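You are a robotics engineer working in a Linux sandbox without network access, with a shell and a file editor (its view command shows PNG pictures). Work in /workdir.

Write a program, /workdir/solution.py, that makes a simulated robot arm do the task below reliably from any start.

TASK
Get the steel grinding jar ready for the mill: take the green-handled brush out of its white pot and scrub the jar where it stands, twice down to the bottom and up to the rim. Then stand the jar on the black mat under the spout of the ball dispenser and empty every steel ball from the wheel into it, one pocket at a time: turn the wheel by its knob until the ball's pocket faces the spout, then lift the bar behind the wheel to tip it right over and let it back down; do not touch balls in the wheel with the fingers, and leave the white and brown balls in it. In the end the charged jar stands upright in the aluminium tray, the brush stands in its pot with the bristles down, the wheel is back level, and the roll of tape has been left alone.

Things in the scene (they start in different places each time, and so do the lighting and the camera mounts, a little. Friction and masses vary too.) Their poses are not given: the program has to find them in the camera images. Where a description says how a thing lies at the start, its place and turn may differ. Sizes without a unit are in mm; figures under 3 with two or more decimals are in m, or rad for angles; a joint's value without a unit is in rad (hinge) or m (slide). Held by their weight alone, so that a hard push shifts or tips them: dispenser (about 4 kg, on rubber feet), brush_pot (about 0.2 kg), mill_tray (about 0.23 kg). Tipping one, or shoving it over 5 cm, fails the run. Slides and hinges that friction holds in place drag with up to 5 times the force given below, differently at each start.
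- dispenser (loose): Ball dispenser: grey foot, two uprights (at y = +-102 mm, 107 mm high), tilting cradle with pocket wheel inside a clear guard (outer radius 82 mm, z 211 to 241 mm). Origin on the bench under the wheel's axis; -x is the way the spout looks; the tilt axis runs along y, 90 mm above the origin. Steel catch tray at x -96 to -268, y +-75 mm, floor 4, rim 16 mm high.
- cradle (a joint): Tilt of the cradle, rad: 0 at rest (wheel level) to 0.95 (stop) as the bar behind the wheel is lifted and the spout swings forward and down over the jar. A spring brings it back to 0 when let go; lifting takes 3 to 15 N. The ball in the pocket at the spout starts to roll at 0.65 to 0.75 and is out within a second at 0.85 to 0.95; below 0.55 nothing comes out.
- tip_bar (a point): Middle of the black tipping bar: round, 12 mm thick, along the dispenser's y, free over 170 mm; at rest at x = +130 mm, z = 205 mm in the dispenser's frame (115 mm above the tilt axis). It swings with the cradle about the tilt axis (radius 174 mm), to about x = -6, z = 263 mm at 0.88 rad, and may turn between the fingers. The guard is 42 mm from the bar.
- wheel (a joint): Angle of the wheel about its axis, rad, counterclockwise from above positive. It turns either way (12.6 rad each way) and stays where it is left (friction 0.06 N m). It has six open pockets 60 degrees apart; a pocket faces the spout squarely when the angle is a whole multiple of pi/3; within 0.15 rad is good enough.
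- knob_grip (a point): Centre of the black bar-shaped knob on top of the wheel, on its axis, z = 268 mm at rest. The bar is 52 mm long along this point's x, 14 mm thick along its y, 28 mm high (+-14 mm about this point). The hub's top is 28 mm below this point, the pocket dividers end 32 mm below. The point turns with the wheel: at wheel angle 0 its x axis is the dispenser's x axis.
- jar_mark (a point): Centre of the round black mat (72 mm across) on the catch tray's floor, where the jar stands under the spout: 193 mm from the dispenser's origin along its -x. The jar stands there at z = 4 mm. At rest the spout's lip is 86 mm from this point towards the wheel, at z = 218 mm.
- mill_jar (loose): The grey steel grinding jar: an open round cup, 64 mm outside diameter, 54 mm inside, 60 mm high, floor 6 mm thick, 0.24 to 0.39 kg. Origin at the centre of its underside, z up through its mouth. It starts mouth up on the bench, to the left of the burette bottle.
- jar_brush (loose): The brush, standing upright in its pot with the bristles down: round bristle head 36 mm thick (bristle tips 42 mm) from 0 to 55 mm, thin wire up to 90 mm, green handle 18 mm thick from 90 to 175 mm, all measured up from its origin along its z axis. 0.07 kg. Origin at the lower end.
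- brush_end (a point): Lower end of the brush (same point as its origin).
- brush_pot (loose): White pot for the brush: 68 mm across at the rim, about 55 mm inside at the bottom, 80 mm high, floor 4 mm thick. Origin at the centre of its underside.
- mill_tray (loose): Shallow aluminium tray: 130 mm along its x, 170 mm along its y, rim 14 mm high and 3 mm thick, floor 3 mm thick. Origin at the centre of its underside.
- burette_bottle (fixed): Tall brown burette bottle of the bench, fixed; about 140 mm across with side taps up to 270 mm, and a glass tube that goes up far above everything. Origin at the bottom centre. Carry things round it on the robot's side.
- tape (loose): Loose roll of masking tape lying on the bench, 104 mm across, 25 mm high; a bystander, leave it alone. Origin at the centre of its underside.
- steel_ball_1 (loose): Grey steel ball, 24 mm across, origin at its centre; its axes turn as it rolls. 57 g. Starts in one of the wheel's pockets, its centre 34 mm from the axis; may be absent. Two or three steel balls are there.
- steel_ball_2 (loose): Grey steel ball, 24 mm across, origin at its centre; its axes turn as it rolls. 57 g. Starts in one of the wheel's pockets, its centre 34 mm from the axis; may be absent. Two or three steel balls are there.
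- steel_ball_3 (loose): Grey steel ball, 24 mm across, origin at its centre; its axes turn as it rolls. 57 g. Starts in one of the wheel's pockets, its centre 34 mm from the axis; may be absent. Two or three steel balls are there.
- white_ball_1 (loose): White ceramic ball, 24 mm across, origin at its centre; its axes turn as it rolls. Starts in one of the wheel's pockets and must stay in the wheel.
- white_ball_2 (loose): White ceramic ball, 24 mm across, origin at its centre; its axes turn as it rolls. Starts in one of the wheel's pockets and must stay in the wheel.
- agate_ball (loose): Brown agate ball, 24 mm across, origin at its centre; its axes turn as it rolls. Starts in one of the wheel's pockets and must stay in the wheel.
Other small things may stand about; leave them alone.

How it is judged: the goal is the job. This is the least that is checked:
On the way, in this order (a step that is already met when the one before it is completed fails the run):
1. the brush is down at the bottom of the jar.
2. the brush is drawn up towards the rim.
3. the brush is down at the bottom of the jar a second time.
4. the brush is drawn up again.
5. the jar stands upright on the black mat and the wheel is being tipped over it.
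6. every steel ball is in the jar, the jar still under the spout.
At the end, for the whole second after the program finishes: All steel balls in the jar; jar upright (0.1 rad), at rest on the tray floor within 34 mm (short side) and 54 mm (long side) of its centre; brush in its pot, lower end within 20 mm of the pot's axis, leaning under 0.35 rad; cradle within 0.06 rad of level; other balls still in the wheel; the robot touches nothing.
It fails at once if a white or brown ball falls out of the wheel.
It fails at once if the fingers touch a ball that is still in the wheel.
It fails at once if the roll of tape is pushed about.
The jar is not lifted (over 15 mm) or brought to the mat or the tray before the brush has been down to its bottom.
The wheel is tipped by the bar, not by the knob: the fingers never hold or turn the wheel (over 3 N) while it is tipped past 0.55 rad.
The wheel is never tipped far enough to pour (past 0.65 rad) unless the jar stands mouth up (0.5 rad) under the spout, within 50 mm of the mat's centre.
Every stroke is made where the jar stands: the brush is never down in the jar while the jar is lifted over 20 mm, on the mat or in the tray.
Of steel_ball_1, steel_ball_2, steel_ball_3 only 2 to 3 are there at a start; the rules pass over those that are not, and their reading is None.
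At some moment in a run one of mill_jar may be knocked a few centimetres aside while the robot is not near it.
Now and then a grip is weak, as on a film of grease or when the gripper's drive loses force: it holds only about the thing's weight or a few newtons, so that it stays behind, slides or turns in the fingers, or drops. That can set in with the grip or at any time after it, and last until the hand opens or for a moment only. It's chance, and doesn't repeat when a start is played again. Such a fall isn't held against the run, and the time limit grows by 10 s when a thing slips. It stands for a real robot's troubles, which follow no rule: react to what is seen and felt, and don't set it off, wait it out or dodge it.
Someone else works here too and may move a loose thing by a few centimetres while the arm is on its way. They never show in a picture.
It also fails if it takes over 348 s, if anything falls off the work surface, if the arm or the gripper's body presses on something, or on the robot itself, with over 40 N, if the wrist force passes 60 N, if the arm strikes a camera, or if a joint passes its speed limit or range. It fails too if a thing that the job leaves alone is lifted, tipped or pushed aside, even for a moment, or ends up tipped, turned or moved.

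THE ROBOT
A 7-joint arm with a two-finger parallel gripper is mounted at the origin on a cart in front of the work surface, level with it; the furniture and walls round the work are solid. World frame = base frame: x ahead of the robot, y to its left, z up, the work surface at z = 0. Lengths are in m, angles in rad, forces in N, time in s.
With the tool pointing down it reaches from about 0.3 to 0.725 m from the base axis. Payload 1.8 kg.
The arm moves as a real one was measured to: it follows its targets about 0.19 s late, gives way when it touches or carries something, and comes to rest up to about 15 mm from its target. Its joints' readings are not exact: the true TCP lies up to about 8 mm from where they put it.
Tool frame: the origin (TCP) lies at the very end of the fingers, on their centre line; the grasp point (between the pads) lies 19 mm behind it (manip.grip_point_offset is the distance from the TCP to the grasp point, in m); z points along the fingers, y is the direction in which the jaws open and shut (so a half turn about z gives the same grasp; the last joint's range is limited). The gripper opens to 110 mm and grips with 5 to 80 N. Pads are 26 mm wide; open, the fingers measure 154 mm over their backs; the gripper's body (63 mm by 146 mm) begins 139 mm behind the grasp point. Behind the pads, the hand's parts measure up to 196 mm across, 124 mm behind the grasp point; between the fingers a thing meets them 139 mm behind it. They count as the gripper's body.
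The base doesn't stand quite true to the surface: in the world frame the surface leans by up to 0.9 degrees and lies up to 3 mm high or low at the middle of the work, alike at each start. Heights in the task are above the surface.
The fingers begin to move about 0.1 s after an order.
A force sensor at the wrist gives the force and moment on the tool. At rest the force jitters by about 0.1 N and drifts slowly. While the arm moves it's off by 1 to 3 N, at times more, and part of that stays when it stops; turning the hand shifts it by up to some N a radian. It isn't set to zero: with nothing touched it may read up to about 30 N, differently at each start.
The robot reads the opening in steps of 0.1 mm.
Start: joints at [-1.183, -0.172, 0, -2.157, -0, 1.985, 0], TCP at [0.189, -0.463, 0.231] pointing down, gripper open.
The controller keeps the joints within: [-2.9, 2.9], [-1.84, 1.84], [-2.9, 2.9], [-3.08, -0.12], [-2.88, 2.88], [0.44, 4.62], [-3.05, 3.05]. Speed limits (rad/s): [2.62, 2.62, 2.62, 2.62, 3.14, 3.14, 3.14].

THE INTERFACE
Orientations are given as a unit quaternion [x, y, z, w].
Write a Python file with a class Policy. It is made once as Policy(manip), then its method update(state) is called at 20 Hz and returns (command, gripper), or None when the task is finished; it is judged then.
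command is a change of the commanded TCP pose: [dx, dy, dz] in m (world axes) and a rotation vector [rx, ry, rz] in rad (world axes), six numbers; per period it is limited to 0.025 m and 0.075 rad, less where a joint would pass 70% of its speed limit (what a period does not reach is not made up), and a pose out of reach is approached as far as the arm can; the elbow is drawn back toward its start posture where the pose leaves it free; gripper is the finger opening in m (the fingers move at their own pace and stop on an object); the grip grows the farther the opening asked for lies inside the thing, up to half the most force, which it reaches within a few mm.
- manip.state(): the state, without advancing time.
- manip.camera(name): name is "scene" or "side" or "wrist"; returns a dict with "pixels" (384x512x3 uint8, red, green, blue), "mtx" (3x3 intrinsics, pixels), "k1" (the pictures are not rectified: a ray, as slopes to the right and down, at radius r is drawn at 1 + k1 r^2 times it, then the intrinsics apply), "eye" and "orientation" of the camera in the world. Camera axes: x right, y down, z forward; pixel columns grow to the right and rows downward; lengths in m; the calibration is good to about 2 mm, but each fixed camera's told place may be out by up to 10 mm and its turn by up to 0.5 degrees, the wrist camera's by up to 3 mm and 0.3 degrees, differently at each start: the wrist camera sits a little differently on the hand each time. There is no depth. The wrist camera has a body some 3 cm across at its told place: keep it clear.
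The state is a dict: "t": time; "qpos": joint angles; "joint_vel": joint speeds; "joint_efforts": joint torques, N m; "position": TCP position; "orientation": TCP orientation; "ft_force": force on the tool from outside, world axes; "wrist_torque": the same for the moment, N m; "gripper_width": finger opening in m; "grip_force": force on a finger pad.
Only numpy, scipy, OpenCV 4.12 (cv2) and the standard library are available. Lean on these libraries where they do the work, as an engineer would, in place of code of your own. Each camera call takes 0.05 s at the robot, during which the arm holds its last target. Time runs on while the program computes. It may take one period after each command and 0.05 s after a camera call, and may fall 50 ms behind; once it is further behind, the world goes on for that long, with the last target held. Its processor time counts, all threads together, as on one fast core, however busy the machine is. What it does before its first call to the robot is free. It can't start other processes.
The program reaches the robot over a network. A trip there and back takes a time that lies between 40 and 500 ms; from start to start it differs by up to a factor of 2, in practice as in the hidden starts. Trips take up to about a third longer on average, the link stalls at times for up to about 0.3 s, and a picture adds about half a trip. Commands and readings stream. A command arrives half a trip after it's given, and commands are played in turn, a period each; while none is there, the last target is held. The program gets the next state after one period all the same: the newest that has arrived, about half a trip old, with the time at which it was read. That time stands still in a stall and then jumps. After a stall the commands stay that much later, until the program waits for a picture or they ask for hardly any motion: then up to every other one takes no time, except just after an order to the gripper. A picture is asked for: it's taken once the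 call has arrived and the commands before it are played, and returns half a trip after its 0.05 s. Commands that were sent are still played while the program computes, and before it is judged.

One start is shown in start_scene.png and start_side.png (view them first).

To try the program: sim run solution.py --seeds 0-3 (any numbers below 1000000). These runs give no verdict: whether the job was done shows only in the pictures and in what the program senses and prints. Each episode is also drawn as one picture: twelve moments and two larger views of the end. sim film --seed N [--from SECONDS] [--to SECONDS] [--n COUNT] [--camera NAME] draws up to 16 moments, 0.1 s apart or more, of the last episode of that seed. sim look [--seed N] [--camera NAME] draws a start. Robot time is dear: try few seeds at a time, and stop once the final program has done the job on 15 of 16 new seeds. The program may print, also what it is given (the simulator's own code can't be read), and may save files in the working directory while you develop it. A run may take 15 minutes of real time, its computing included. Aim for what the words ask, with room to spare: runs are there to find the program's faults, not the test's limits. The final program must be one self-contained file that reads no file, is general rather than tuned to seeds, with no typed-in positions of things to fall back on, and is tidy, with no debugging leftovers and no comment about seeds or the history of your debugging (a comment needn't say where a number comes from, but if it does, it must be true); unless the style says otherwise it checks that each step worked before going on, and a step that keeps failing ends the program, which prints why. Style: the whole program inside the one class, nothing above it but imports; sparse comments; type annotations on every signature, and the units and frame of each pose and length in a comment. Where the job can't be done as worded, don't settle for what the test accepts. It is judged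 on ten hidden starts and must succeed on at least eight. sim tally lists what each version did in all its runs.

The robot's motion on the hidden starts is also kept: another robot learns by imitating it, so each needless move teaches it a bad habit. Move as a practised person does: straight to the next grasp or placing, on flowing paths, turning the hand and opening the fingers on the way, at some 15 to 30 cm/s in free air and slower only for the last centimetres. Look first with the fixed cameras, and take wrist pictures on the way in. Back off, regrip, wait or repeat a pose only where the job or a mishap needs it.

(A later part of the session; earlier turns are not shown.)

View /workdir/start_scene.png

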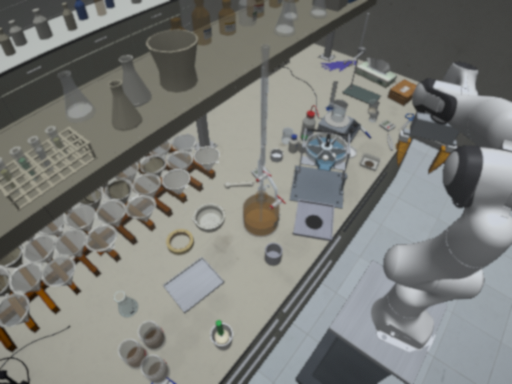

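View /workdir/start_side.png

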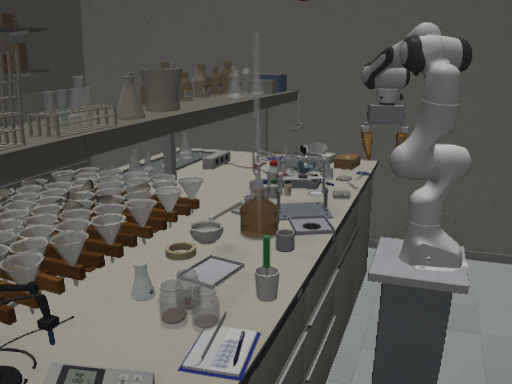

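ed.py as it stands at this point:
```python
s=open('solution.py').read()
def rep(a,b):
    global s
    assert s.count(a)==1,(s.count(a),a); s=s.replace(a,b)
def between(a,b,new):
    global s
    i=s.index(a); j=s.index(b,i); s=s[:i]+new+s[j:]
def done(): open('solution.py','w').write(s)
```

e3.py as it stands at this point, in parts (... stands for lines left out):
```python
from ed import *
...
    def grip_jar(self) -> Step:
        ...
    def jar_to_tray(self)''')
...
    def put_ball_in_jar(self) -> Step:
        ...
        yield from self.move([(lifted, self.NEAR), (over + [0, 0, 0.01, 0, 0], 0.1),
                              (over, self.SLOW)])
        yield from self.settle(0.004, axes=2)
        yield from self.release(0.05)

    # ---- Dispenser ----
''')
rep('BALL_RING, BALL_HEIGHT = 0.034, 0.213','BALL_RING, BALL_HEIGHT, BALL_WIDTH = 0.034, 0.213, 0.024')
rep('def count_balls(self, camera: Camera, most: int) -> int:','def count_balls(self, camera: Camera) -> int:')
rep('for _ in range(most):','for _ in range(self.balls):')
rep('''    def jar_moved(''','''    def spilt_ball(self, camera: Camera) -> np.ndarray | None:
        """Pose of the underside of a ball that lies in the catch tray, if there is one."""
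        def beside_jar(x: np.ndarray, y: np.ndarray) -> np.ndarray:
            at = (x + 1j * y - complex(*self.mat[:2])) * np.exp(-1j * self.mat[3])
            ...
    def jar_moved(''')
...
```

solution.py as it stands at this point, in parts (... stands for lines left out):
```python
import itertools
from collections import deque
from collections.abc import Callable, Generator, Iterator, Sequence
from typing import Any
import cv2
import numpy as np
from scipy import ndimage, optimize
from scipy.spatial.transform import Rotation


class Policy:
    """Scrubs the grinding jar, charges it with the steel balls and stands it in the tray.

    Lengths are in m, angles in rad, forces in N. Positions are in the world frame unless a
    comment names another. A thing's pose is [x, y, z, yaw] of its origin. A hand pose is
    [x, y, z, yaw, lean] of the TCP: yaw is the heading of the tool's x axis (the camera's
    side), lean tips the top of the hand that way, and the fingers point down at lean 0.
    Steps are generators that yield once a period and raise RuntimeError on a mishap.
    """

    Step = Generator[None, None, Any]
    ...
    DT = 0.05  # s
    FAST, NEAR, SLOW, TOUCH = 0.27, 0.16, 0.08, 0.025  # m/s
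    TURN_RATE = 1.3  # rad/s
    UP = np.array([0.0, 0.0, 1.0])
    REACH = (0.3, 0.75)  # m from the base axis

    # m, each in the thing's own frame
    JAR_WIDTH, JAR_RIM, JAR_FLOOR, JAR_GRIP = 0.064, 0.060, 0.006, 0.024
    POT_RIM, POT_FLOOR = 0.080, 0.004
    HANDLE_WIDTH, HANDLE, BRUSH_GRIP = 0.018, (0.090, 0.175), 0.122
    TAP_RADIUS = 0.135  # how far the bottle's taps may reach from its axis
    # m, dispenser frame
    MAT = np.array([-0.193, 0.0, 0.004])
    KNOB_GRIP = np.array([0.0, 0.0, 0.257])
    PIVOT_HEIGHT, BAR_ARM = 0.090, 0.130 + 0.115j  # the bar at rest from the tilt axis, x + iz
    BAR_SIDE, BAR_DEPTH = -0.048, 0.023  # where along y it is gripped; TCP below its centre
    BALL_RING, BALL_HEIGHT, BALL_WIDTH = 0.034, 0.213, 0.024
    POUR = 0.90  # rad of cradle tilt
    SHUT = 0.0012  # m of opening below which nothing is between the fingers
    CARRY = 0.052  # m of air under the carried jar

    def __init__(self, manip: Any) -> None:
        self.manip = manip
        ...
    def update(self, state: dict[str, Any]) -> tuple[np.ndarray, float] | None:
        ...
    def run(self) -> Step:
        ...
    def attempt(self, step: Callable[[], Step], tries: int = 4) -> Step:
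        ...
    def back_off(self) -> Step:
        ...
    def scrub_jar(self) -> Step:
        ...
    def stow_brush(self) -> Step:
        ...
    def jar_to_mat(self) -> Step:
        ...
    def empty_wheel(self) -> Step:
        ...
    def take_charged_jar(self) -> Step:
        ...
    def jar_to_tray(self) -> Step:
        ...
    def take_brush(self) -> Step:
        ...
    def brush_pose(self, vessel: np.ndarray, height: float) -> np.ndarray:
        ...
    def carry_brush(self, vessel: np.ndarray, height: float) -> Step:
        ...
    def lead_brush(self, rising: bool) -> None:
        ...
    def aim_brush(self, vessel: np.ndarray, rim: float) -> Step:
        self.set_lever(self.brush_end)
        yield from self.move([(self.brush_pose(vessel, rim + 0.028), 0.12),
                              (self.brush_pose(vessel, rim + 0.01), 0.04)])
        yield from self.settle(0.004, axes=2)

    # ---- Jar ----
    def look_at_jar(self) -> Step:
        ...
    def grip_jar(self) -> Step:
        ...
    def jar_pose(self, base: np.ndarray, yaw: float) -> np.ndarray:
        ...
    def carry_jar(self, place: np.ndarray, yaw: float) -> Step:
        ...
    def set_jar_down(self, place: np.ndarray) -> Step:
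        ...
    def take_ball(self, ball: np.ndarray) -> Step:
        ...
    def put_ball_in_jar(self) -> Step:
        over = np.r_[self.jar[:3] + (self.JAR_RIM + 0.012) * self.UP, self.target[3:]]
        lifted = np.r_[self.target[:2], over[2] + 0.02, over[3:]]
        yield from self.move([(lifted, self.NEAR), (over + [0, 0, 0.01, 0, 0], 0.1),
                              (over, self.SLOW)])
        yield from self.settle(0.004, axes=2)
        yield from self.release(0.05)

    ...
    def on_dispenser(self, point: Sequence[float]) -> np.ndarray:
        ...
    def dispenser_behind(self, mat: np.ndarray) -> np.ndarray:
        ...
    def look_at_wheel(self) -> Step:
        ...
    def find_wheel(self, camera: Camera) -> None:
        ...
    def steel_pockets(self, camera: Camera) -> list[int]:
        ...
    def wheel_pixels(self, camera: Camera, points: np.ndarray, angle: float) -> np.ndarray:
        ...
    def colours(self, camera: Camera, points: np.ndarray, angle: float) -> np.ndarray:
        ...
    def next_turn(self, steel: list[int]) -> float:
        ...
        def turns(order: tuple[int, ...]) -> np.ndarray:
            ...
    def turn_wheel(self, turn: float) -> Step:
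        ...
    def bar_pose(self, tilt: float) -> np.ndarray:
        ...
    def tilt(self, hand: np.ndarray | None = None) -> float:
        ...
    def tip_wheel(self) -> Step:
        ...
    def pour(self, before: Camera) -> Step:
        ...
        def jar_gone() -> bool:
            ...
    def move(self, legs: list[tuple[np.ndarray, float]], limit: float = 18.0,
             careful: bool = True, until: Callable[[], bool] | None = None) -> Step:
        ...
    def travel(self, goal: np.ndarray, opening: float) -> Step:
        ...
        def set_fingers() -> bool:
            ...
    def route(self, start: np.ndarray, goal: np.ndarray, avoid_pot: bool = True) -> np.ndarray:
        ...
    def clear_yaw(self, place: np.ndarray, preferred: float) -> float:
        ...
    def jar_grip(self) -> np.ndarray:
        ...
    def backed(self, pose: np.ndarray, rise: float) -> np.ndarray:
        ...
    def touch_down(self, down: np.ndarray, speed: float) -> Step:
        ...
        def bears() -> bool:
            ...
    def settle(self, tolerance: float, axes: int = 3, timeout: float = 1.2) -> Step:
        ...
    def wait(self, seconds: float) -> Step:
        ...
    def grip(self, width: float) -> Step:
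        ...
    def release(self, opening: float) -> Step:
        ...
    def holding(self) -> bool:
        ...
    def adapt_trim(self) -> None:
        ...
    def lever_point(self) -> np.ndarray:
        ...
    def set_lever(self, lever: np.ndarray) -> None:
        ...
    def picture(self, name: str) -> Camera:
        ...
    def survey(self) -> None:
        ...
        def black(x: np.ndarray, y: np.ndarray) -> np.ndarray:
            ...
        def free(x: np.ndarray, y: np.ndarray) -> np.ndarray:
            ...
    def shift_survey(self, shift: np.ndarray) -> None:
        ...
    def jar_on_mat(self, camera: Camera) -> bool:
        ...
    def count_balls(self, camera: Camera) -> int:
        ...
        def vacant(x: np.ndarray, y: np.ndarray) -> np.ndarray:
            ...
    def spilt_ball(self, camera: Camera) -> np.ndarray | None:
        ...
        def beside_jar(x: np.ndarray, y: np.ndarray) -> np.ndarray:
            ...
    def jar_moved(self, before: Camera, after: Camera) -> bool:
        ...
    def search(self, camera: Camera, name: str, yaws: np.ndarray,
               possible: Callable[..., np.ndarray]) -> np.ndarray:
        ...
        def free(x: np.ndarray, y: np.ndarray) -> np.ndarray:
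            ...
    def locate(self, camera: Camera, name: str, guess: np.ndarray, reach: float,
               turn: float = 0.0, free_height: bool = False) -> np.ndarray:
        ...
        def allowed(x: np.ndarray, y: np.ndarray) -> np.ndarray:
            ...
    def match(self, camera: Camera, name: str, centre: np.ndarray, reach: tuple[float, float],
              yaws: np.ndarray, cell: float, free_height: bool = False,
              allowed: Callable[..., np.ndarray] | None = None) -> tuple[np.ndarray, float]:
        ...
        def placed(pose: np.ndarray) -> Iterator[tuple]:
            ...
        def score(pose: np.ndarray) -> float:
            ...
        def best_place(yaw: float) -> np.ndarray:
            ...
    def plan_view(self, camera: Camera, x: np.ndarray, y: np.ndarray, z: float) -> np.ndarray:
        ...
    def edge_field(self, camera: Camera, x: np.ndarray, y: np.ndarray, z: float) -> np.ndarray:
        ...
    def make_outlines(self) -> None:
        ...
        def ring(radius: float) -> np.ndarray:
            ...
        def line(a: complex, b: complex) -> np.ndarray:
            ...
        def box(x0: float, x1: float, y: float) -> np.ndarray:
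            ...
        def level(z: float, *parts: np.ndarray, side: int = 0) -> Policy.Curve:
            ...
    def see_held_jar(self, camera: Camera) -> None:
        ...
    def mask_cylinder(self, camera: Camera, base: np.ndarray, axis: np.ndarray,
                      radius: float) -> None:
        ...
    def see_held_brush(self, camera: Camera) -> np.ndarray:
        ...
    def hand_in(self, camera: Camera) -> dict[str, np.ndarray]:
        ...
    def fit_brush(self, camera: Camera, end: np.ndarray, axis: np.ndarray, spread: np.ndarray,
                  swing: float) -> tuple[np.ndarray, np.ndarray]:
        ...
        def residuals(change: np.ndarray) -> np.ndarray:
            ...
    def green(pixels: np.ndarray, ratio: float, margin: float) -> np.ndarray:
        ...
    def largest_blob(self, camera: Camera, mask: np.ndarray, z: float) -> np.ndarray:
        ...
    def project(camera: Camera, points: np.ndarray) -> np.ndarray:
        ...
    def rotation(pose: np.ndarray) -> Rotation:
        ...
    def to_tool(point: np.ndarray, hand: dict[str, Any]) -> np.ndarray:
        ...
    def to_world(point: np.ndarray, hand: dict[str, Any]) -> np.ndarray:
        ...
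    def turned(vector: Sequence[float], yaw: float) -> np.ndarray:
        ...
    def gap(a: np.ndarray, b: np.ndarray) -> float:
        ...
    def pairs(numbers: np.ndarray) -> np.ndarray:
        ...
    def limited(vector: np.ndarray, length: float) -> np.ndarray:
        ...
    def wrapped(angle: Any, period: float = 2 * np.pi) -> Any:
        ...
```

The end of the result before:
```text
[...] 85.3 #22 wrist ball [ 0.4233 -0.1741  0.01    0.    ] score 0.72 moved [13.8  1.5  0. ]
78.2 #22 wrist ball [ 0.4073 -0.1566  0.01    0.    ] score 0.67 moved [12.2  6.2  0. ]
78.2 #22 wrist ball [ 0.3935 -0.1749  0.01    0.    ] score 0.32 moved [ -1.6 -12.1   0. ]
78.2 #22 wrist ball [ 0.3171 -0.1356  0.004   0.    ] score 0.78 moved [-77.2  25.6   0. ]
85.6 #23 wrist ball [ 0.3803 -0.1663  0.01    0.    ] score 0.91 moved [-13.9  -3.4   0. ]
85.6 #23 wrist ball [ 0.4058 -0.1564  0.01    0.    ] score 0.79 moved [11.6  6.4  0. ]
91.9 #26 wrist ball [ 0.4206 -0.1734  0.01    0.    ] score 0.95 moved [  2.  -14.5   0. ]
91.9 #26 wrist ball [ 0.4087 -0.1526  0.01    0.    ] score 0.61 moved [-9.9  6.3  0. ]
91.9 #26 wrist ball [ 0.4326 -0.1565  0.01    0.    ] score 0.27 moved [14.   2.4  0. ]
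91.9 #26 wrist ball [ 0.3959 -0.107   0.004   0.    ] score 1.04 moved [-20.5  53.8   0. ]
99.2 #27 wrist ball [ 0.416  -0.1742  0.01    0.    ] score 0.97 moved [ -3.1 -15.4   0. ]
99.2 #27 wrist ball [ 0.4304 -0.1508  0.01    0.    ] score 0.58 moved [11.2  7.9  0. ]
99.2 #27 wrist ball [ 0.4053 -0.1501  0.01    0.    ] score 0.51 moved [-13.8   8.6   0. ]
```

```bash
cd /workdir && python3 - <<'E'
from ed import *
rep('''        yield from self.settle(0.004, axes=2)
        yield from self.release(0.05)
''','''        yield from self.settle(0.004, axes=2)
        yield from self.release(0.10)
''')
rep('''BALL_RING, BALL_HEIGHT, BALL_WIDTH = 0.034, 0.213, 0.024''','''BALL_RING, BALL_HEIGHT = 0.034, 0.213''')
rep('''    POT_RIM, POT_FLOOR = 0.080, 0.004
''','''    POT_RIM, POT_FLOOR, BALL_WIDTH = 0.080, 0.004, 0.024
''')
rep('''    Lengths are in m, angles in rad, forces in N. Positions are in the world frame unless a
    comment names another. A thing's pose''','''    Lengths are in m, angles in rad, forces in N. Positions are in the world frame unless a
    comment names another. A thing's pose''')
done()
E
sed -n 1,345p solution.py
```

```text
import itertools
from collections import deque
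from collections.abc import Callable, Generator, Iterator, Sequence
from typing import Any

import cv2
import numpy as np
from scipy import ndimage, optimize
from scipy.spatial.transform import Rotation


class Policy:
    """Scrubs the grinding jar, charges it with the steel balls and stands it in the tray.

    Lengths are in m, angles in rad, forces in N. Positions are in the world frame unless a
    comment names another. A thing's pose is [x, y, z, yaw] of its origin. A hand pose is
    [x, y, z, yaw, lean] of the TCP: yaw is the heading of the tool's x axis (the camera's
    side), lean tips the top of the hand that way, and the fingers point down at lean 0.
    Steps are generators that yield once a period and raise RuntimeError on a mishap.
    """

    Step = Generator[None, None, Any]
    Camera = dict[str, Any]
    # Height in m, points and outward normals as x + iy, and whether the curve shows only from
    # outside (1), only from inside (-1) or always (0).
    Curve = tuple[float, np.ndarray, np.ndarray, int]

    DT = 0.05  # s
    FAST, NEAR, SLOW, TOUCH = 0.27, 0.16, 0.08, 0.025  # m/s
    TURN_RATE = 1.3  # rad/s
    UP = np.array([0.0, 0.0, 1.0])
    REACH = (0.3, 0.75)  # m from the base axis

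    # m, each in the thing's own frame
    JAR_WIDTH, JAR_RIM, JAR_FLOOR, JAR_GRIP = 0.064, 0.060, 0.006, 0.024
    POT_RIM, POT_FLOOR, BALL_WIDTH = 0.080, 0.004, 0.024
    HANDLE_WIDTH, HANDLE, BRUSH_GRIP = 0.018, (0.090, 0.175), 0.122
    TAP_RADIUS = 0.135  # how far the bottle's taps may reach from its axis
    # m, dispenser frame
    MAT = np.array([-0.193, 0.0, 0.004])
    KNOB_GRIP = np.array([0.0, 0.0, 0.257])
    PIVOT_HEIGHT, BAR_ARM = 0.090, 0.130 + 0.115j  # the bar at rest from the tilt axis, x + iz
    BAR_SIDE, BAR_DEPTH = -0.048, 0.023  # where along y it is gripped; TCP below its centre
    BALL_RING, BALL_HEIGHT = 0.034, 0.213
    POUR = 0.90  # rad of cradle tilt
    SHUT = 0.0012  # m of opening below which nothing is between the fingers
    CARRY = 0.052  # m of air under the carried jar

    def __init__(self, manip: Any) -> None:
        self.manip = manip
        self.make_outlines()
        self.state = manip.state()
        self.sent_position = self.state["position"].copy()  # m, the TCP as commanded so far
        self.sent_rotation = Rotation.from_quat(self.state["orientation"])
        yaw = self.sent_rotation.as_euler("ZYX")[0]
        self.target = np.r_[self.sent_position, yaw, 0.0]  # hand pose
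        self.opening = 0.11  # m
        self.trim = np.zeros(3)  # m, added to the target to cancel the arm's standing error
        self.trimming = True
        # m: where the lever point was sent in the last periods, and with which trim
        self.trail = deque([(self.sent_position, self.trim)] * 10, maxlen=10)
        self.lever = np.zeros(3)  # m, tool frame: the point that the trim keeps on course
        self.held_width = 0.0  # m, 0 with an empty hand
        self.brush_end, self.brush_axis = np.zeros(3), -self.UP  # m and unit vector, tool frame
        self.jar_base = np.zeros(3)  # m, tool frame
        self.mount = np.zeros(3), Rotation.identity()  # the wrist camera; m, tool frame
        self.jar, self.pot, self.tray, self.mat, self.dispenser = np.zeros((5, 4))  # poses
        self.brush = np.zeros(3)  # m, its lower end when it was last out of the hand
        self.bottle = np.zeros(2)  # m, x and y of its axis
        self.shifted = False  # whether the survey has been corrected by a wrist picture
        self.wheel = 0.0  # rad; only picks the viewpoint until the wheel has been seen
        self.balls = 0  # steel balls found in the wheel
        self.job = self.run()

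    def update(self, state: dict[str, Any]) -> tuple[np.ndarray, float] | None:
        fresh = state["t"] > self.state["t"]
        self.state = state
        try:
            next(self.job)
        except StopIteration:
            return None
        except RuntimeError as error:
            print(f"Giving up: {error}")
            return None
        if fresh and self.trimming:
            self.adapt_trim()
        rotation = self.rotation(self.target)
        self.trail.append((self.target[:3] + rotation.apply(self.lever), self.trim))
        step = self.limited(self.target[:3] + self.trim - self.sent_position, 0.024)
        turn = self.limited((rotation * self.sent_rotation.inv()).as_rotvec(), 0.074)
        self.sent_position = self.sent_position + step
        self.sent_rotation = Rotation.from_rotvec(turn) * self.sent_rotation
        return np.r_[step, turn], self.opening

    # ---- The job ----

    def run(self) -> Step:
        self.survey()
        yield from self.attempt(self.scrub_jar)
        yield from self.attempt(self.stow_brush)
        yield from self.attempt(self.jar_to_mat)
        yield from self.attempt(self.empty_wheel, tries=5)
        yield from self.attempt(self.take_charged_jar)
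        yield from self.attempt(self.jar_to_tray)
        print(f"Finished: the jar stands in the tray, charged with {self.balls} steel balls.")

    def attempt(self, step: Callable[[], Step], tries: int = 4) -> Step:
        for _ in range(tries):
            try:
                return (yield from step())
            except RuntimeError as error:
                reason = f"{step.__name__}: {error}"
                print(f"{self.state['t']:.1f} s, {reason}")
                yield from self.back_off()
        raise RuntimeError(f"{tries} tries failed, the last in {reason}")

    def back_off(self) -> Step:
        self.target[:3], self.trim, self.trimming = self.state["position"], np.zeros(3), True
        if self.held_width == self.JAR_WIDTH:
            self.jar = np.r_[self.to_world(self.jar_base, self.state)[:2], 0.0, 0.0]
        if self.held_width == self.HANDLE_WIDTH:
            self.brush = self.to_world(self.brush_end, self.state)
        if not self.holding():
            yield from self.release(max(self.opening, self.held_width + 0.03))
        yield from self.move([(self.backed(self.target, 0.04), self.SLOW)], careful=False)

    def scrub_jar(self) -> Step:
        if not self.holding():
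            yield from self.take_brush()
        # Seen from straight above, the jar would be hidden by the brush: look from one side.
        ahead, side = self.turned(np.eye(3)[:2], self.target[3])
        side *= np.copysign(0.05, side @ (self.target[:3] - self.jar[:3]))
        yield from self.carry_brush(self.jar[:3] + side, self.JAR_RIM + 0.045)
        camera = self.picture("wrist")
        self.see_held_brush(camera)
        try:
            self.jar = self.locate(camera, "jar", self.jar, 0.075)
        except RuntimeError:
            self.jar[:3] -= 0.03 * ahead  # it can only be behind the fingers
            raise
        yield from self.aim_brush(self.jar, self.JAR_RIM)
        yield from self.touch_down(self.brush_pose(self.jar, self.JAR_FLOOR), 0.055)
        camera = self.picture("wrist")
        end = self.see_held_brush(camera)
        self.jar = self.locate(camera, "jar", self.jar, 0.015)
        if self.gap(end, self.jar) > 0.016 or end[2] > self.jar[2] + 0.02:
            raise RuntimeError("the brush is not on the jar's floor")
        self.lead_brush(rising=True)
        yield from self.move([(self.brush_pose(self.jar, self.JAR_RIM - 0.002), 0.12)])
        yield from self.wait(0.15)
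        if self.see_held_brush(self.picture("wrist"))[2] < self.jar[2] + self.JAR_RIM - 0.014:
            raise RuntimeError("the brush slid instead of coming up")
        self.lead_brush(rising=False)
        yield from self.touch_down(self.brush_pose(self.jar, self.JAR_FLOOR), 0.1)

    def stow_brush(self) -> Step:
        """Draws the brush out of the jar, which ends the second stroke, and stands it back."""
        if not self.holding():
            yield from self.take_brush()
        yield from self.carry_brush(self.pot, self.POT_RIM + 0.045)
        camera = self.picture("wrist")
        self.see_held_brush(camera)
        self.pot = self.locate(camera, "pot", self.pot, 0.065)
        yield from self.aim_brush(self.pot, self.POT_RIM)
        yield from self.touch_down(self.brush_pose(self.pot, self.POT_FLOOR), 0.1)
        camera = self.picture("wrist")
        end = self.see_held_brush(camera)
        if self.gap(end, self.locate(camera, "pot", self.pot, 0.015)) > 0.018:
            raise RuntimeError("the brush is not in its pot")
        yield from self.release(0.05)

    def jar_to_mat(self) -> Step:
        if not self.holding():
            yield from self.look_at_jar()
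            yield from self.grip_jar()
        yield from self.carry_jar(self.mat[:3], self.mat[3] + np.pi)
        camera = self.picture("wrist")
        self.see_held_jar(camera)
        self.mat = self.locate(camera, "catch tray", self.mat, 0.04, 0.08)
        self.dispenser = self.dispenser_behind(self.mat)
        yield from self.set_jar_down(self.mat[:3] + self.MAT[2] * self.UP)

    def empty_wheel(self) -> Step:
        left, tries = None, 0
        while True:
            camera = yield from self.look_at_wheel()
            self.find_wheel(camera)
            steel = self.steel_pockets(camera)
            self.balls = max(self.balls, len(steel))
            if not steel:
                return
            left, tries = len(steel), tries + 1 if len(steel) == left else 0
            if tries > 4:
                raise RuntimeError("a steel ball stays in the wheel")
            turn = self.next_turn(steel)
            if abs(turn) > 0.1:
                yield from self.turn_wheel(turn)
            elif not self.jar_on_mat(camera) or not (yield from self.tip_wheel()):
                print(f"{self.state['t']:.1f} s, the jar is off the mat")
                yield from self.attempt(self.jar_to_mat)

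    def take_charged_jar(self) -> Step:
        """Counts the balls before gripping the jar, and first puts in any that have missed it."""
        for _ in range(self.balls + 1):
            if self.holding():
                yield from self.put_ball_in_jar()
            camera = yield from self.look_at_jar()
            seen = self.count_balls(camera)
            if seen < self.balls and (ball := self.spilt_ball(camera)) is not None:
                print(f"{self.state['t']:.1f} s, a ball lies in the catch tray")
                yield from self.take_ball(ball)
            elif seen < self.balls and self.gap(camera["eye"], self.jar) < 0.1:  # floor in view
                raise RuntimeError(f"only {seen} of {self.balls} steel balls are seen in the jar")
            else:
                return (yield from self.grip_jar())
        raise RuntimeError("a spilt ball does not stay in the jar")

    def jar_to_tray(self) -> Step:
        if not self.holding():
            yield from self.look_at_jar()
            yield from self.grip_jar()
        yield from self.carry_jar(self.tray[:3], self.clear_yaw(self.tray, self.target[3]))
        camera = self.picture("wrist")
        self.see_held_jar(camera)
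        self.tray = self.locate(camera, "tray", self.tray, 0.06, 0.2)
        yield from self.set_jar_down(self.tray[:3] + 0.003 * self.UP)
        yield from self.move([(self.target + [0, 0, 0.09, 0, 0], self.NEAR)])
        self.jar = self.locate(self.picture("wrist"), "jar", self.jar, 0.05)
        offset = self.turned(self.jar[:3] - self.tray[:3], -self.tray[3])
        if abs(offset[0]) > 0.026 or abs(offset[1]) > 0.046:
            raise RuntimeError("the jar does not stand in the tray")

    # ---- Brush ----

    def take_brush(self) -> Step:
        """Takes the brush from its pot, or from the jar if it has stayed behind there."""
        in_pot = self.gap(self.brush, self.pot) < self.gap(self.brush, self.jar)
        yaw, lean = self.jar_grip()[3:]
        vessel = self.pot if in_pot else self.jar
        yield from self.travel(np.r_[vessel[:2], 0.215, yaw, lean], 0.06)
        camera = self.picture("wrist")
        if in_pot:
            pot = self.locate(camera, "pot", self.pot, 0.07)
            self.shift_survey(pot[:2] - self.pot[:2])
            self.pot, self.brush = pot, pot[:3] + self.POT_FLOOR * self.UP
        else:
            self.jar = self.locate(camera, "jar", self.jar, 0.075)
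            self.brush = self.jar[:3] + self.JAR_FLOOR * self.UP
        end, axis = self.fit_brush(camera, self.brush, self.UP, np.diag([0.005, 0.005, 0.002]), 0.2)
        if np.hypot(*axis[:2]) > 0.1:  # close the jaws across a leaning brush
            yaw += self.wrapped(np.arctan2(axis[1], axis[0]) - yaw, np.pi)
            lean = np.arcsin(self.turned(axis, -yaw)[0])
        grip = np.r_[end + self.BRUSH_GRIP * axis, yaw, lean]
        yield from self.move([(grip + [0, 0, 0.065, 0, 0], self.NEAR), (grip, 0.1)])
        yield from self.grip(self.HANDLE_WIDTH)
        self.trimming = True
        self.brush_end = self.to_tool(end, self.state) * [1, 0, 1]
        self.brush_axis = Rotation.from_quat(self.state["orientation"]).inv().apply(axis)

    def brush_pose(self, vessel: np.ndarray, height: float) -> np.ndarray:
        """Hand pose that holds the brush upright, its end `height` above the vessel's origin."""
        pose = np.r_[0, 0, 0, self.target[3], np.arctan2(-self.brush_axis[0], -self.brush_axis[2])]
        pose[:3] = vessel[:3] + height * self.UP - self.rotation(pose).apply(self.brush_end)
        return pose

    def carry_brush(self, vessel: np.ndarray, height: float) -> Step:
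        """Carries high enough to clear the pot's rim even if the handle slides."""
        goal = self.brush_pose(vessel, height)
        cruise = self.brush_pose(vessel, self.POT_RIM + 0.055)[2]
        legs = [(goal, self.NEAR)]
        if self.target[2] < goal[2] - 0.04 and self.gap(self.target, goal) > 0.03:
            self.lead_brush(rising=True)
            legs = [(np.r_[self.target[:2], cruise, self.target[3:]], self.NEAR),
                    (np.r_[goal[:2], (cruise + goal[2]) / 2, goal[3:]], self.FAST)] + legs
        yield from self.move(legs)

    def lead_brush(self, rising: bool) -> None:
        """Offsets joint friction, which swings the brush outward when the arm turns to rise."""
        outward = np.r_[self.target[:2], 0] / np.linalg.norm(self.target[:2])
        self.trim = self.trim + (-0.008 if rising else 0.008) * outward
        self.trail.extend([(point, self.trim) for point, _ in self.trail])

    def aim_brush(self, vessel: np.ndarray, rim: float) -> Step:
        self.set_lever(self.brush_end)
        yield from self.move([(self.brush_pose(vessel, rim + 0.028), 0.12),
                              (self.brush_pose(vessel, rim + 0.01), 0.04)])
        yield from self.settle(0.004, axes=2)

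    # ---- Jar ----

    def look_at_jar(self) -> Step:
        """Finds the jar on the way down to it, and returns the wrist picture."""
        yield from self.travel(self.backed(self.jar_grip(), 0.075), 0.10)
        camera = self.picture("wrist")
        self.jar = self.locate(camera, "jar", self.jar, 0.12)
        return camera

    def grip_jar(self) -> Step:
        grip = self.jar_grip()
        yield from self.move([(self.backed(grip, 0.055), self.NEAR), (grip, 0.1)])
        yield from self.grip(self.JAR_WIDTH)
        self.trimming = True
        self.jar_base = self.to_tool(self.jar[:3], self.state) * [1, 0, 1]

    def jar_pose(self, base: np.ndarray, yaw: float) -> np.ndarray:
        """Hand pose that holds the jar's underside at `base`."""
        pose = np.r_[0, 0, 0, yaw, self.target[4]]
        pose[:3] = base - self.rotation(pose).apply(self.jar_base)
        return pose

    def carry_jar(self, place: np.ndarray, yaw: float) -> Step:
        """Carries low, so that a jar which slips out lands on its base."""
        goal = self.jar_pose(place + self.CARRY * self.UP, yaw)
        lifted = np.r_[self.target[:2], goal[2] + 0.005, self.target[3:]]
        way = self.route(lifted, goal)
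        yield from self.move([(lifted, 0.13)] + [(pose, 0.22) for pose in way])

    def set_jar_down(self, place: np.ndarray) -> Step:
        self.set_lever(self.jar_base)
        down = self.jar_pose(place, self.target[3])
        yield from self.move([(down + [0, 0, 0.035, 0, 0], self.SLOW),
                              (down + [0, 0, 0.018, 0, 0], 0.04)])
        yield from self.settle(0.003, axes=2, timeout=0.6)
        yield from self.touch_down(down, 0.04)
        self.jar, self.trimming = np.r_[place, 0.0], False
        yield from self.release(0.095)

    def take_ball(self, ball: np.ndarray) -> Step:
        """Picks a ball out of the catch tray, feeling for the floor or the rim beside it."""
        yaw = self.mat[3] + np.pi
        overlap = self.turned(ball[:3] - self.mat[:3], -self.mat[3])[0] - 0.025  # with the spout
        away = (ball[:2] - self.jar[:2]) / self.gap(ball, self.jar)
        if overlap < 0:  # close the jaws along the jar's wall
            yaw += self.wrapped(np.arctan2(away[1], away[0]) - yaw, np.pi)
        inward = self.limited(self.mat[:2] - ball[:2], 0.004)
        down = np.r_[ball[:2] + inward, ball[2] + 0.008, yaw, np.clip(overlap / 0.16, 0, 0.45)]
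        self.opening = self.BALL_WIDTH + 0.014
        yield from self.move([(self.backed(down, 0.075), self.NEAR),
                              (self.backed(down, 0.025), self.SLOW)])
        yield from self.settle(0.003, axes=2)
        yield from self.touch_down(down, 0.04)
        yield from self.grip(self.BALL_WIDTH)
        self.trimming = True

    def put_ball_in_jar(self) -> Step:
```

```bash
cd /workdir && md5sum solution.py && sim run solution.py --seeds 200-205 | grep -v "printed:" | sed 's/peaks (forces smoothed over 0.04 s; joint_speed as a share of its limit)://'
```

```text
796eaca59be04adfadead4c4c9aed3b1  solution.py
seed 200: ran (88.38 s, 1.17 s of it while the program computed)
   {'wrist_N': 8.66, 'joint_speed': 0.43}
    Finished: the jar stands in the tray, charged with 3 steel balls.
seed 201: ran (90.98 s, 1.28 s of it while the program computed)
   {'wrist_N': 9.64, 'joint_speed': 0.44}; upsets: ['mill_jar knocked at 45.2 s']
    55.6 s, the jar is off the mat
    Finished: the jar stands in the tray, charged with 2 steel balls.
seed 202: ran (88.6 s, 1.19 s of it while the program computed)
   {'wrist_N': 7.17, 'joint_speed': 0.43}; upsets: ['mill_jar knocked at 31.3 s']
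    38.5 s, the jar is off the mat
    Finished: the jar stands in the tray, charged with 2 steel balls.
seed 203: ran (87.84 s, 1.21 s of it while the program computed)
   {'wrist_N': 8.69, 'joint_speed': 0.42}; upsets: ['mill_jar knocked at 33.5 s']
    35.1 s, the jar is off the mat
    Finished: the jar stands in the tray, charged with 2 steel balls.
seed 204: ran (98.88 s, 1.22 s of it while the program computed)
   {'wrist_N': 8.76, 'joint_speed': 0.43}; upsets: ['mill_jar knocked at 58.5 s']
    63.5 s, the jar is off the mat
    Finished: the jar stands in the tray, charged with 3 steel balls.
seed 205: ran (94.42 s, 1.17 s of it while the program computed)
   {'wrist_N': 8.85, 'joint_speed': 0.42}; upsets: ['mill_jar was moved 21 mm at 5.7 s', 'mill_jar knocked at 51.8 s']
    58.4 s, the jar is off the mat
    Finished: the jar stands in the tray, charged with 2 steel balls.
seed 200 drawn, picture: /workdir/pics/film_68_200.png
seed 201 drawn, picture: /workdir/pics/film_68_201.png
seed 202 drawn, picture: /workdir/pics/film_68_202.png
seed 203 drawn, picture: /workdir/pics/film_68_203.png
seed 204 drawn, picture: /workdir/pics/film_68_204.png
seed 205 drawn, picture: /workdir/pics/film_68_205.png
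6 run
```

```bash
cd /workdir && sim run solution.py --seeds 206-210 | grep -v "printed:" | sed 's/peaks (forces smoothed over 0.04 s; joint_speed as a share of its limit)://'
```

```text
seed 206: ran (99.05 s, 1.35 s of it while the program computed)
   {'wrist_N': 9.06, 'joint_speed': 0.42}; upsets: ['mill_jar knocked at 60.4 s']
    65.6 s, the jar is off the mat
    Finished: the jar stands in the tray, charged with 3 steel balls.
seed 207: ran (79.66 s, 1.1 s of it while the program computed)
   {'wrist_N': 8.19, 'joint_speed': 0.41}; upsets: ['mill_jar was moved 16 mm at 3.1 s', 'mill_jar knocked at 8.8 s']
    8.1 s, scrub_jar: the jar is not where it was expected
    9.8 s, scrub_jar: the jar is not where it was expected
    Finished: the jar stands in the tray, charged with 2 steel balls.
seed 208: ran (95.63 s, 1.46 s of it while the program computed)
   {'wrist_N': 8.8, 'joint_speed': 0.43}; upsets: ['mill_jar knocked at 46.7 s']
    47.6 s, the jar is off the mat
    Finished: the jar stands in the tray, charged with 3 steel balls.
seed 209: ran (91.5 s, 1.15 s of it while the program computed)
   {'wrist_N': 7.26, 'joint_speed': 0.43}
    Finished: the jar stands in the tray, charged with 3 steel balls.
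seed 210: ran (99.85 s, 1.11 s of it while the program computed)
   {'wrist_N': 9.92, 'joint_speed': 0.43}; upsets: ['mill_jar was moved 23 mm at 9.9 s', 'mill_jar knocked at 21.9 s']
    11.0 s, scrub_jar: it came down on something too high
    Finished: the jar stands in the tray, charged with 3 steel balls.
seed 206 drawn, picture: /workdir/pics/film_73_206.png
seed 207 drawn, picture: /workdir/pics/film_73_207.png
seed 208 drawn, picture: /workdir/pics/film_73_208.png
seed 209 drawn, picture: /workdir/pics/film_73_209.png
seed 210 drawn, picture: /workdir/pics/film_73_210.png
5 run
```

```bash
cd /workdir && sim run solution.py --seeds 211-215 | grep -v "printed:" | sed 's/peaks (forces smoothed over 0.04 s; joint_speed as a share of its limit)://'
python3 - <<'E'
import cv2,glob,numpy as np
ims=[]
for s in range(200,216):
    im=cv2.imread(glob.glob(f'/workdir/pics/film_*_{s}.png')[0])
    t=np.hstack([cv2.resize(im[745:1045,130:430],(220,220)),cv2.resize(im[850:1070,760:1040],(280,220))]); cv2.putText(t,str(s),(4,20),0,.7,(0,0,255),2); ims.append(t)
cv2.imwrite('/workdir/a.png',np.vstack([np.hstack(ims[i:i+4]) for i in range(0,16,4)]))
E
```

View /workdir/a.png

```text
seed 211: ran (74.77 s, 1.04 s of it while the program computed)
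   {'wrist_N': 8.35, 'joint_speed': 0.41}; upsets: ['mill_jar was moved 22 mm at 6.1 s', 'mill_jar knocked at 21.7 s']
    25.8 s, jar_to_mat: the grip was lost
    Finished: the jar stands in the tray, charged with 2 steel balls.
seed 212: ran (70.57 s, 0.99 s of it while the program computed)
   {'wrist_N': 7.37, 'joint_speed': 0.43}
    Finished: the jar stands in the tray, charged with 2 steel balls.
seed 213: ran (88.03 s, 1.18 s of it while the program computed)
   {'wrist_N': 8.9, 'joint_speed': 0.43}
    Finished: the jar stands in the tray, charged with 3 steel balls.
seed 214: ran (89.46 s, 1.3 s of it while the program computed)
   {'wrist_N': 9.34, 'joint_speed': 0.43}; upsets: ['mill_jar was moved 24 mm at 3.9 s', 'mill_jar knocked at 31.0 s']
    38.4 s, the jar is off the mat
    Finished: the jar stands in the tray, charged with 2 steel balls.
seed 215: ran (97.09 s, 1.24 s of it while the program computed)
   {'wrist_N': 9.83, 'joint_speed': 0.43}; upsets: ['mill_jar was moved 25 mm at 3.5 s', 'mill_jar knocked at 44.1 s']
    54.2 s, the jar is off the mat
    78.7 s, a ball lies in the catch tray
    Finished: the jar stands in the tray, charged with 2 steel balls.
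seed 211 drawn, picture: /workdir/pics/film_78_211.png
seed 212 drawn, picture: /workdir/pics/film_78_212.png
seed 213 drawn, picture: /workdir/pics/film_78_213.png
seed 214 drawn, picture: /workdir/pics/film_78_214.png
seed 215 drawn, picture: /workdir/pics/film_78_215.png
5 run
```

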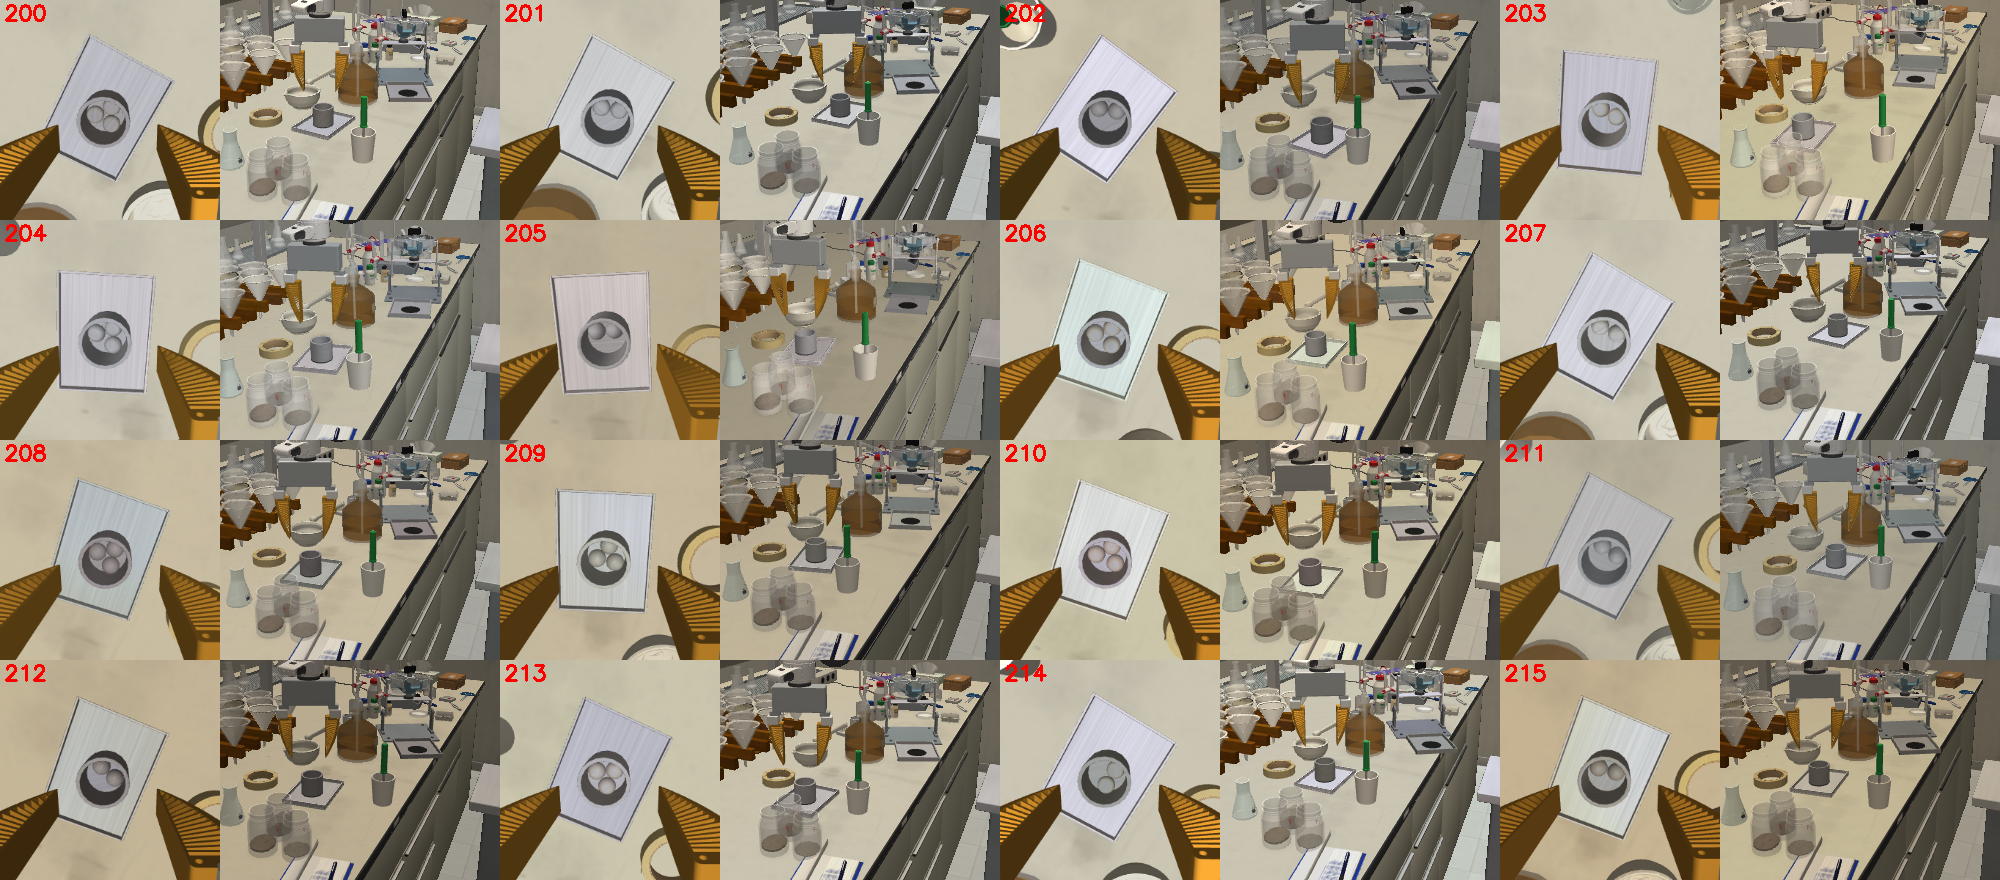

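```bash
cd /workdir && python3 - <<'E'
import subprocess,cv2,numpy as np,re
rows=[]
for s,t,w in ((201,45.2,55.6),(215,44.1,54.2),(205,51.8,58.4),(204,58.5,63.5),(206,60.4,65.6)):
    def film(a,b,n,cam):
        o=subprocess.run(f'sim film --seed {s} --from {a} --to {b} --n {n} --camera {cam}',shell=True,capture_output=True,text=True).stdout
        return cv2.imread(re.search(r'/workdir\S+png',o).group())
    a=film(t-0.2,t+1.0,3,'side'); b=film(w+2.0,w+2.8,3,'wrist')
    h,W=a.shape[:2]; W//=3
    c=[cv2.resize(a[int(.3*h):int(.66*h),i*W+int(.47*W):i*W+int(.74*W)],(300,300),interpolation=cv2.INTER_CUBIC) for i in range(3)]
    r=np.hstack(c+[cv2.resize(b,(1200,300))]); cv2.putText(r,f'{s} knock {t}',(4,20),0,.7,(0,0,255),2); rows.append(r)
cv2.imwrite('a.png',np.vstack(rows))
E
sim tally | tail -25; md5sum solution.py
```

View /workdir/a.png

```text
version 1, probe.py: 1 runs, on seeds 0; peak wrist force 0 N, highest fall 0 mm, largest shift of a thing to be left alone 0 mm
version 2, probe.py: 12 runs, on seeds 0-11; peak wrist force 0 N, highest fall 0 mm, largest shift of a thing to be left alone 0 mm
version 3, probe.py: 2 runs, on seeds 2-3; peak wrist force 3 N, highest fall 0 mm, largest shift of a thing to be left alone 0 mm
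version 4, dev.py: 14 runs, on seeds 0-9; peak wrist force 22 N, highest fall 74 mm, largest shift of a thing to be left alone 0 mm
version 5, dev.py: 16 runs, on seeds 8-20; peak wrist force 31 N, highest fall 68 mm, largest shift of a thing to be left alone 0 mm
version 6, dev2.py: 3 runs, on seeds 20-22; peak wrist force 8 N, highest fall 61 mm, largest shift of a thing to be left alone 0 mm
version 7, solution.py: 11 runs, on seeds 100-110; peak wrist force 13 N, highest fall 66 mm, largest shift of a thing to be left alone 0 mm
version 8, dev3.py: 3 runs, on seeds 14,16,20; peak wrist force 29 N, highest fall 66 mm, largest shift of a thing to be left alone 0 mm
version 9, solution.py as it stands: 16 runs, on seeds 200-215; peak wrist force 10 N, highest fall 81 mm, largest shift of a thing to be left alone 0 mm
796eaca59be04adfadead4c4c9aed3b1  solution.py
```

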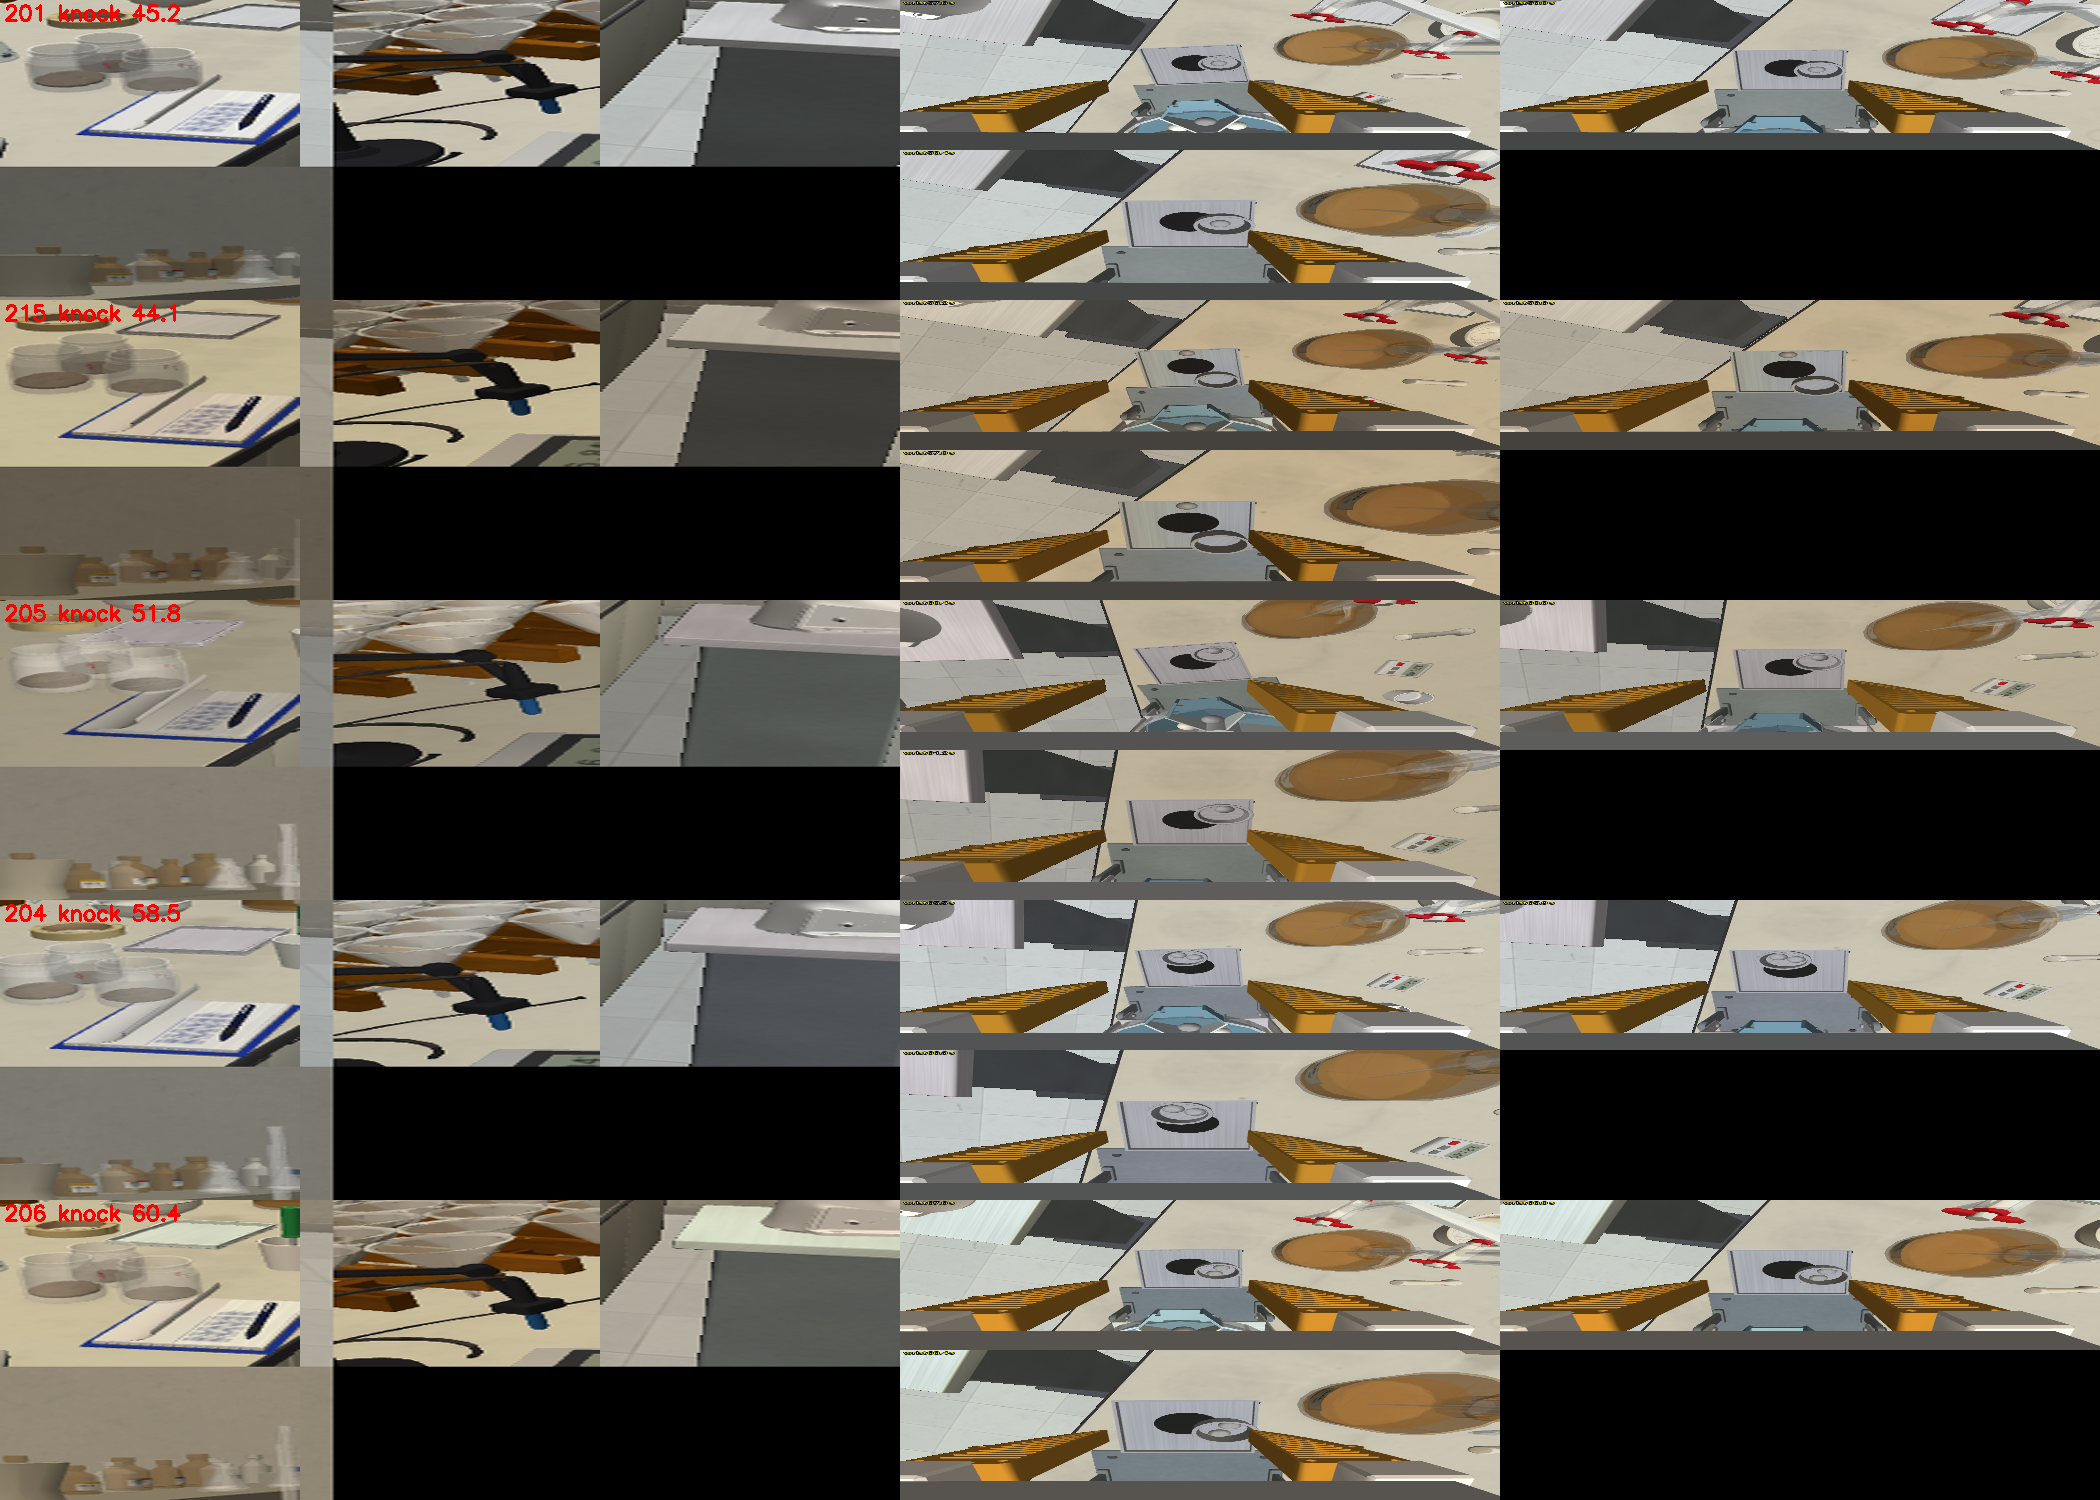

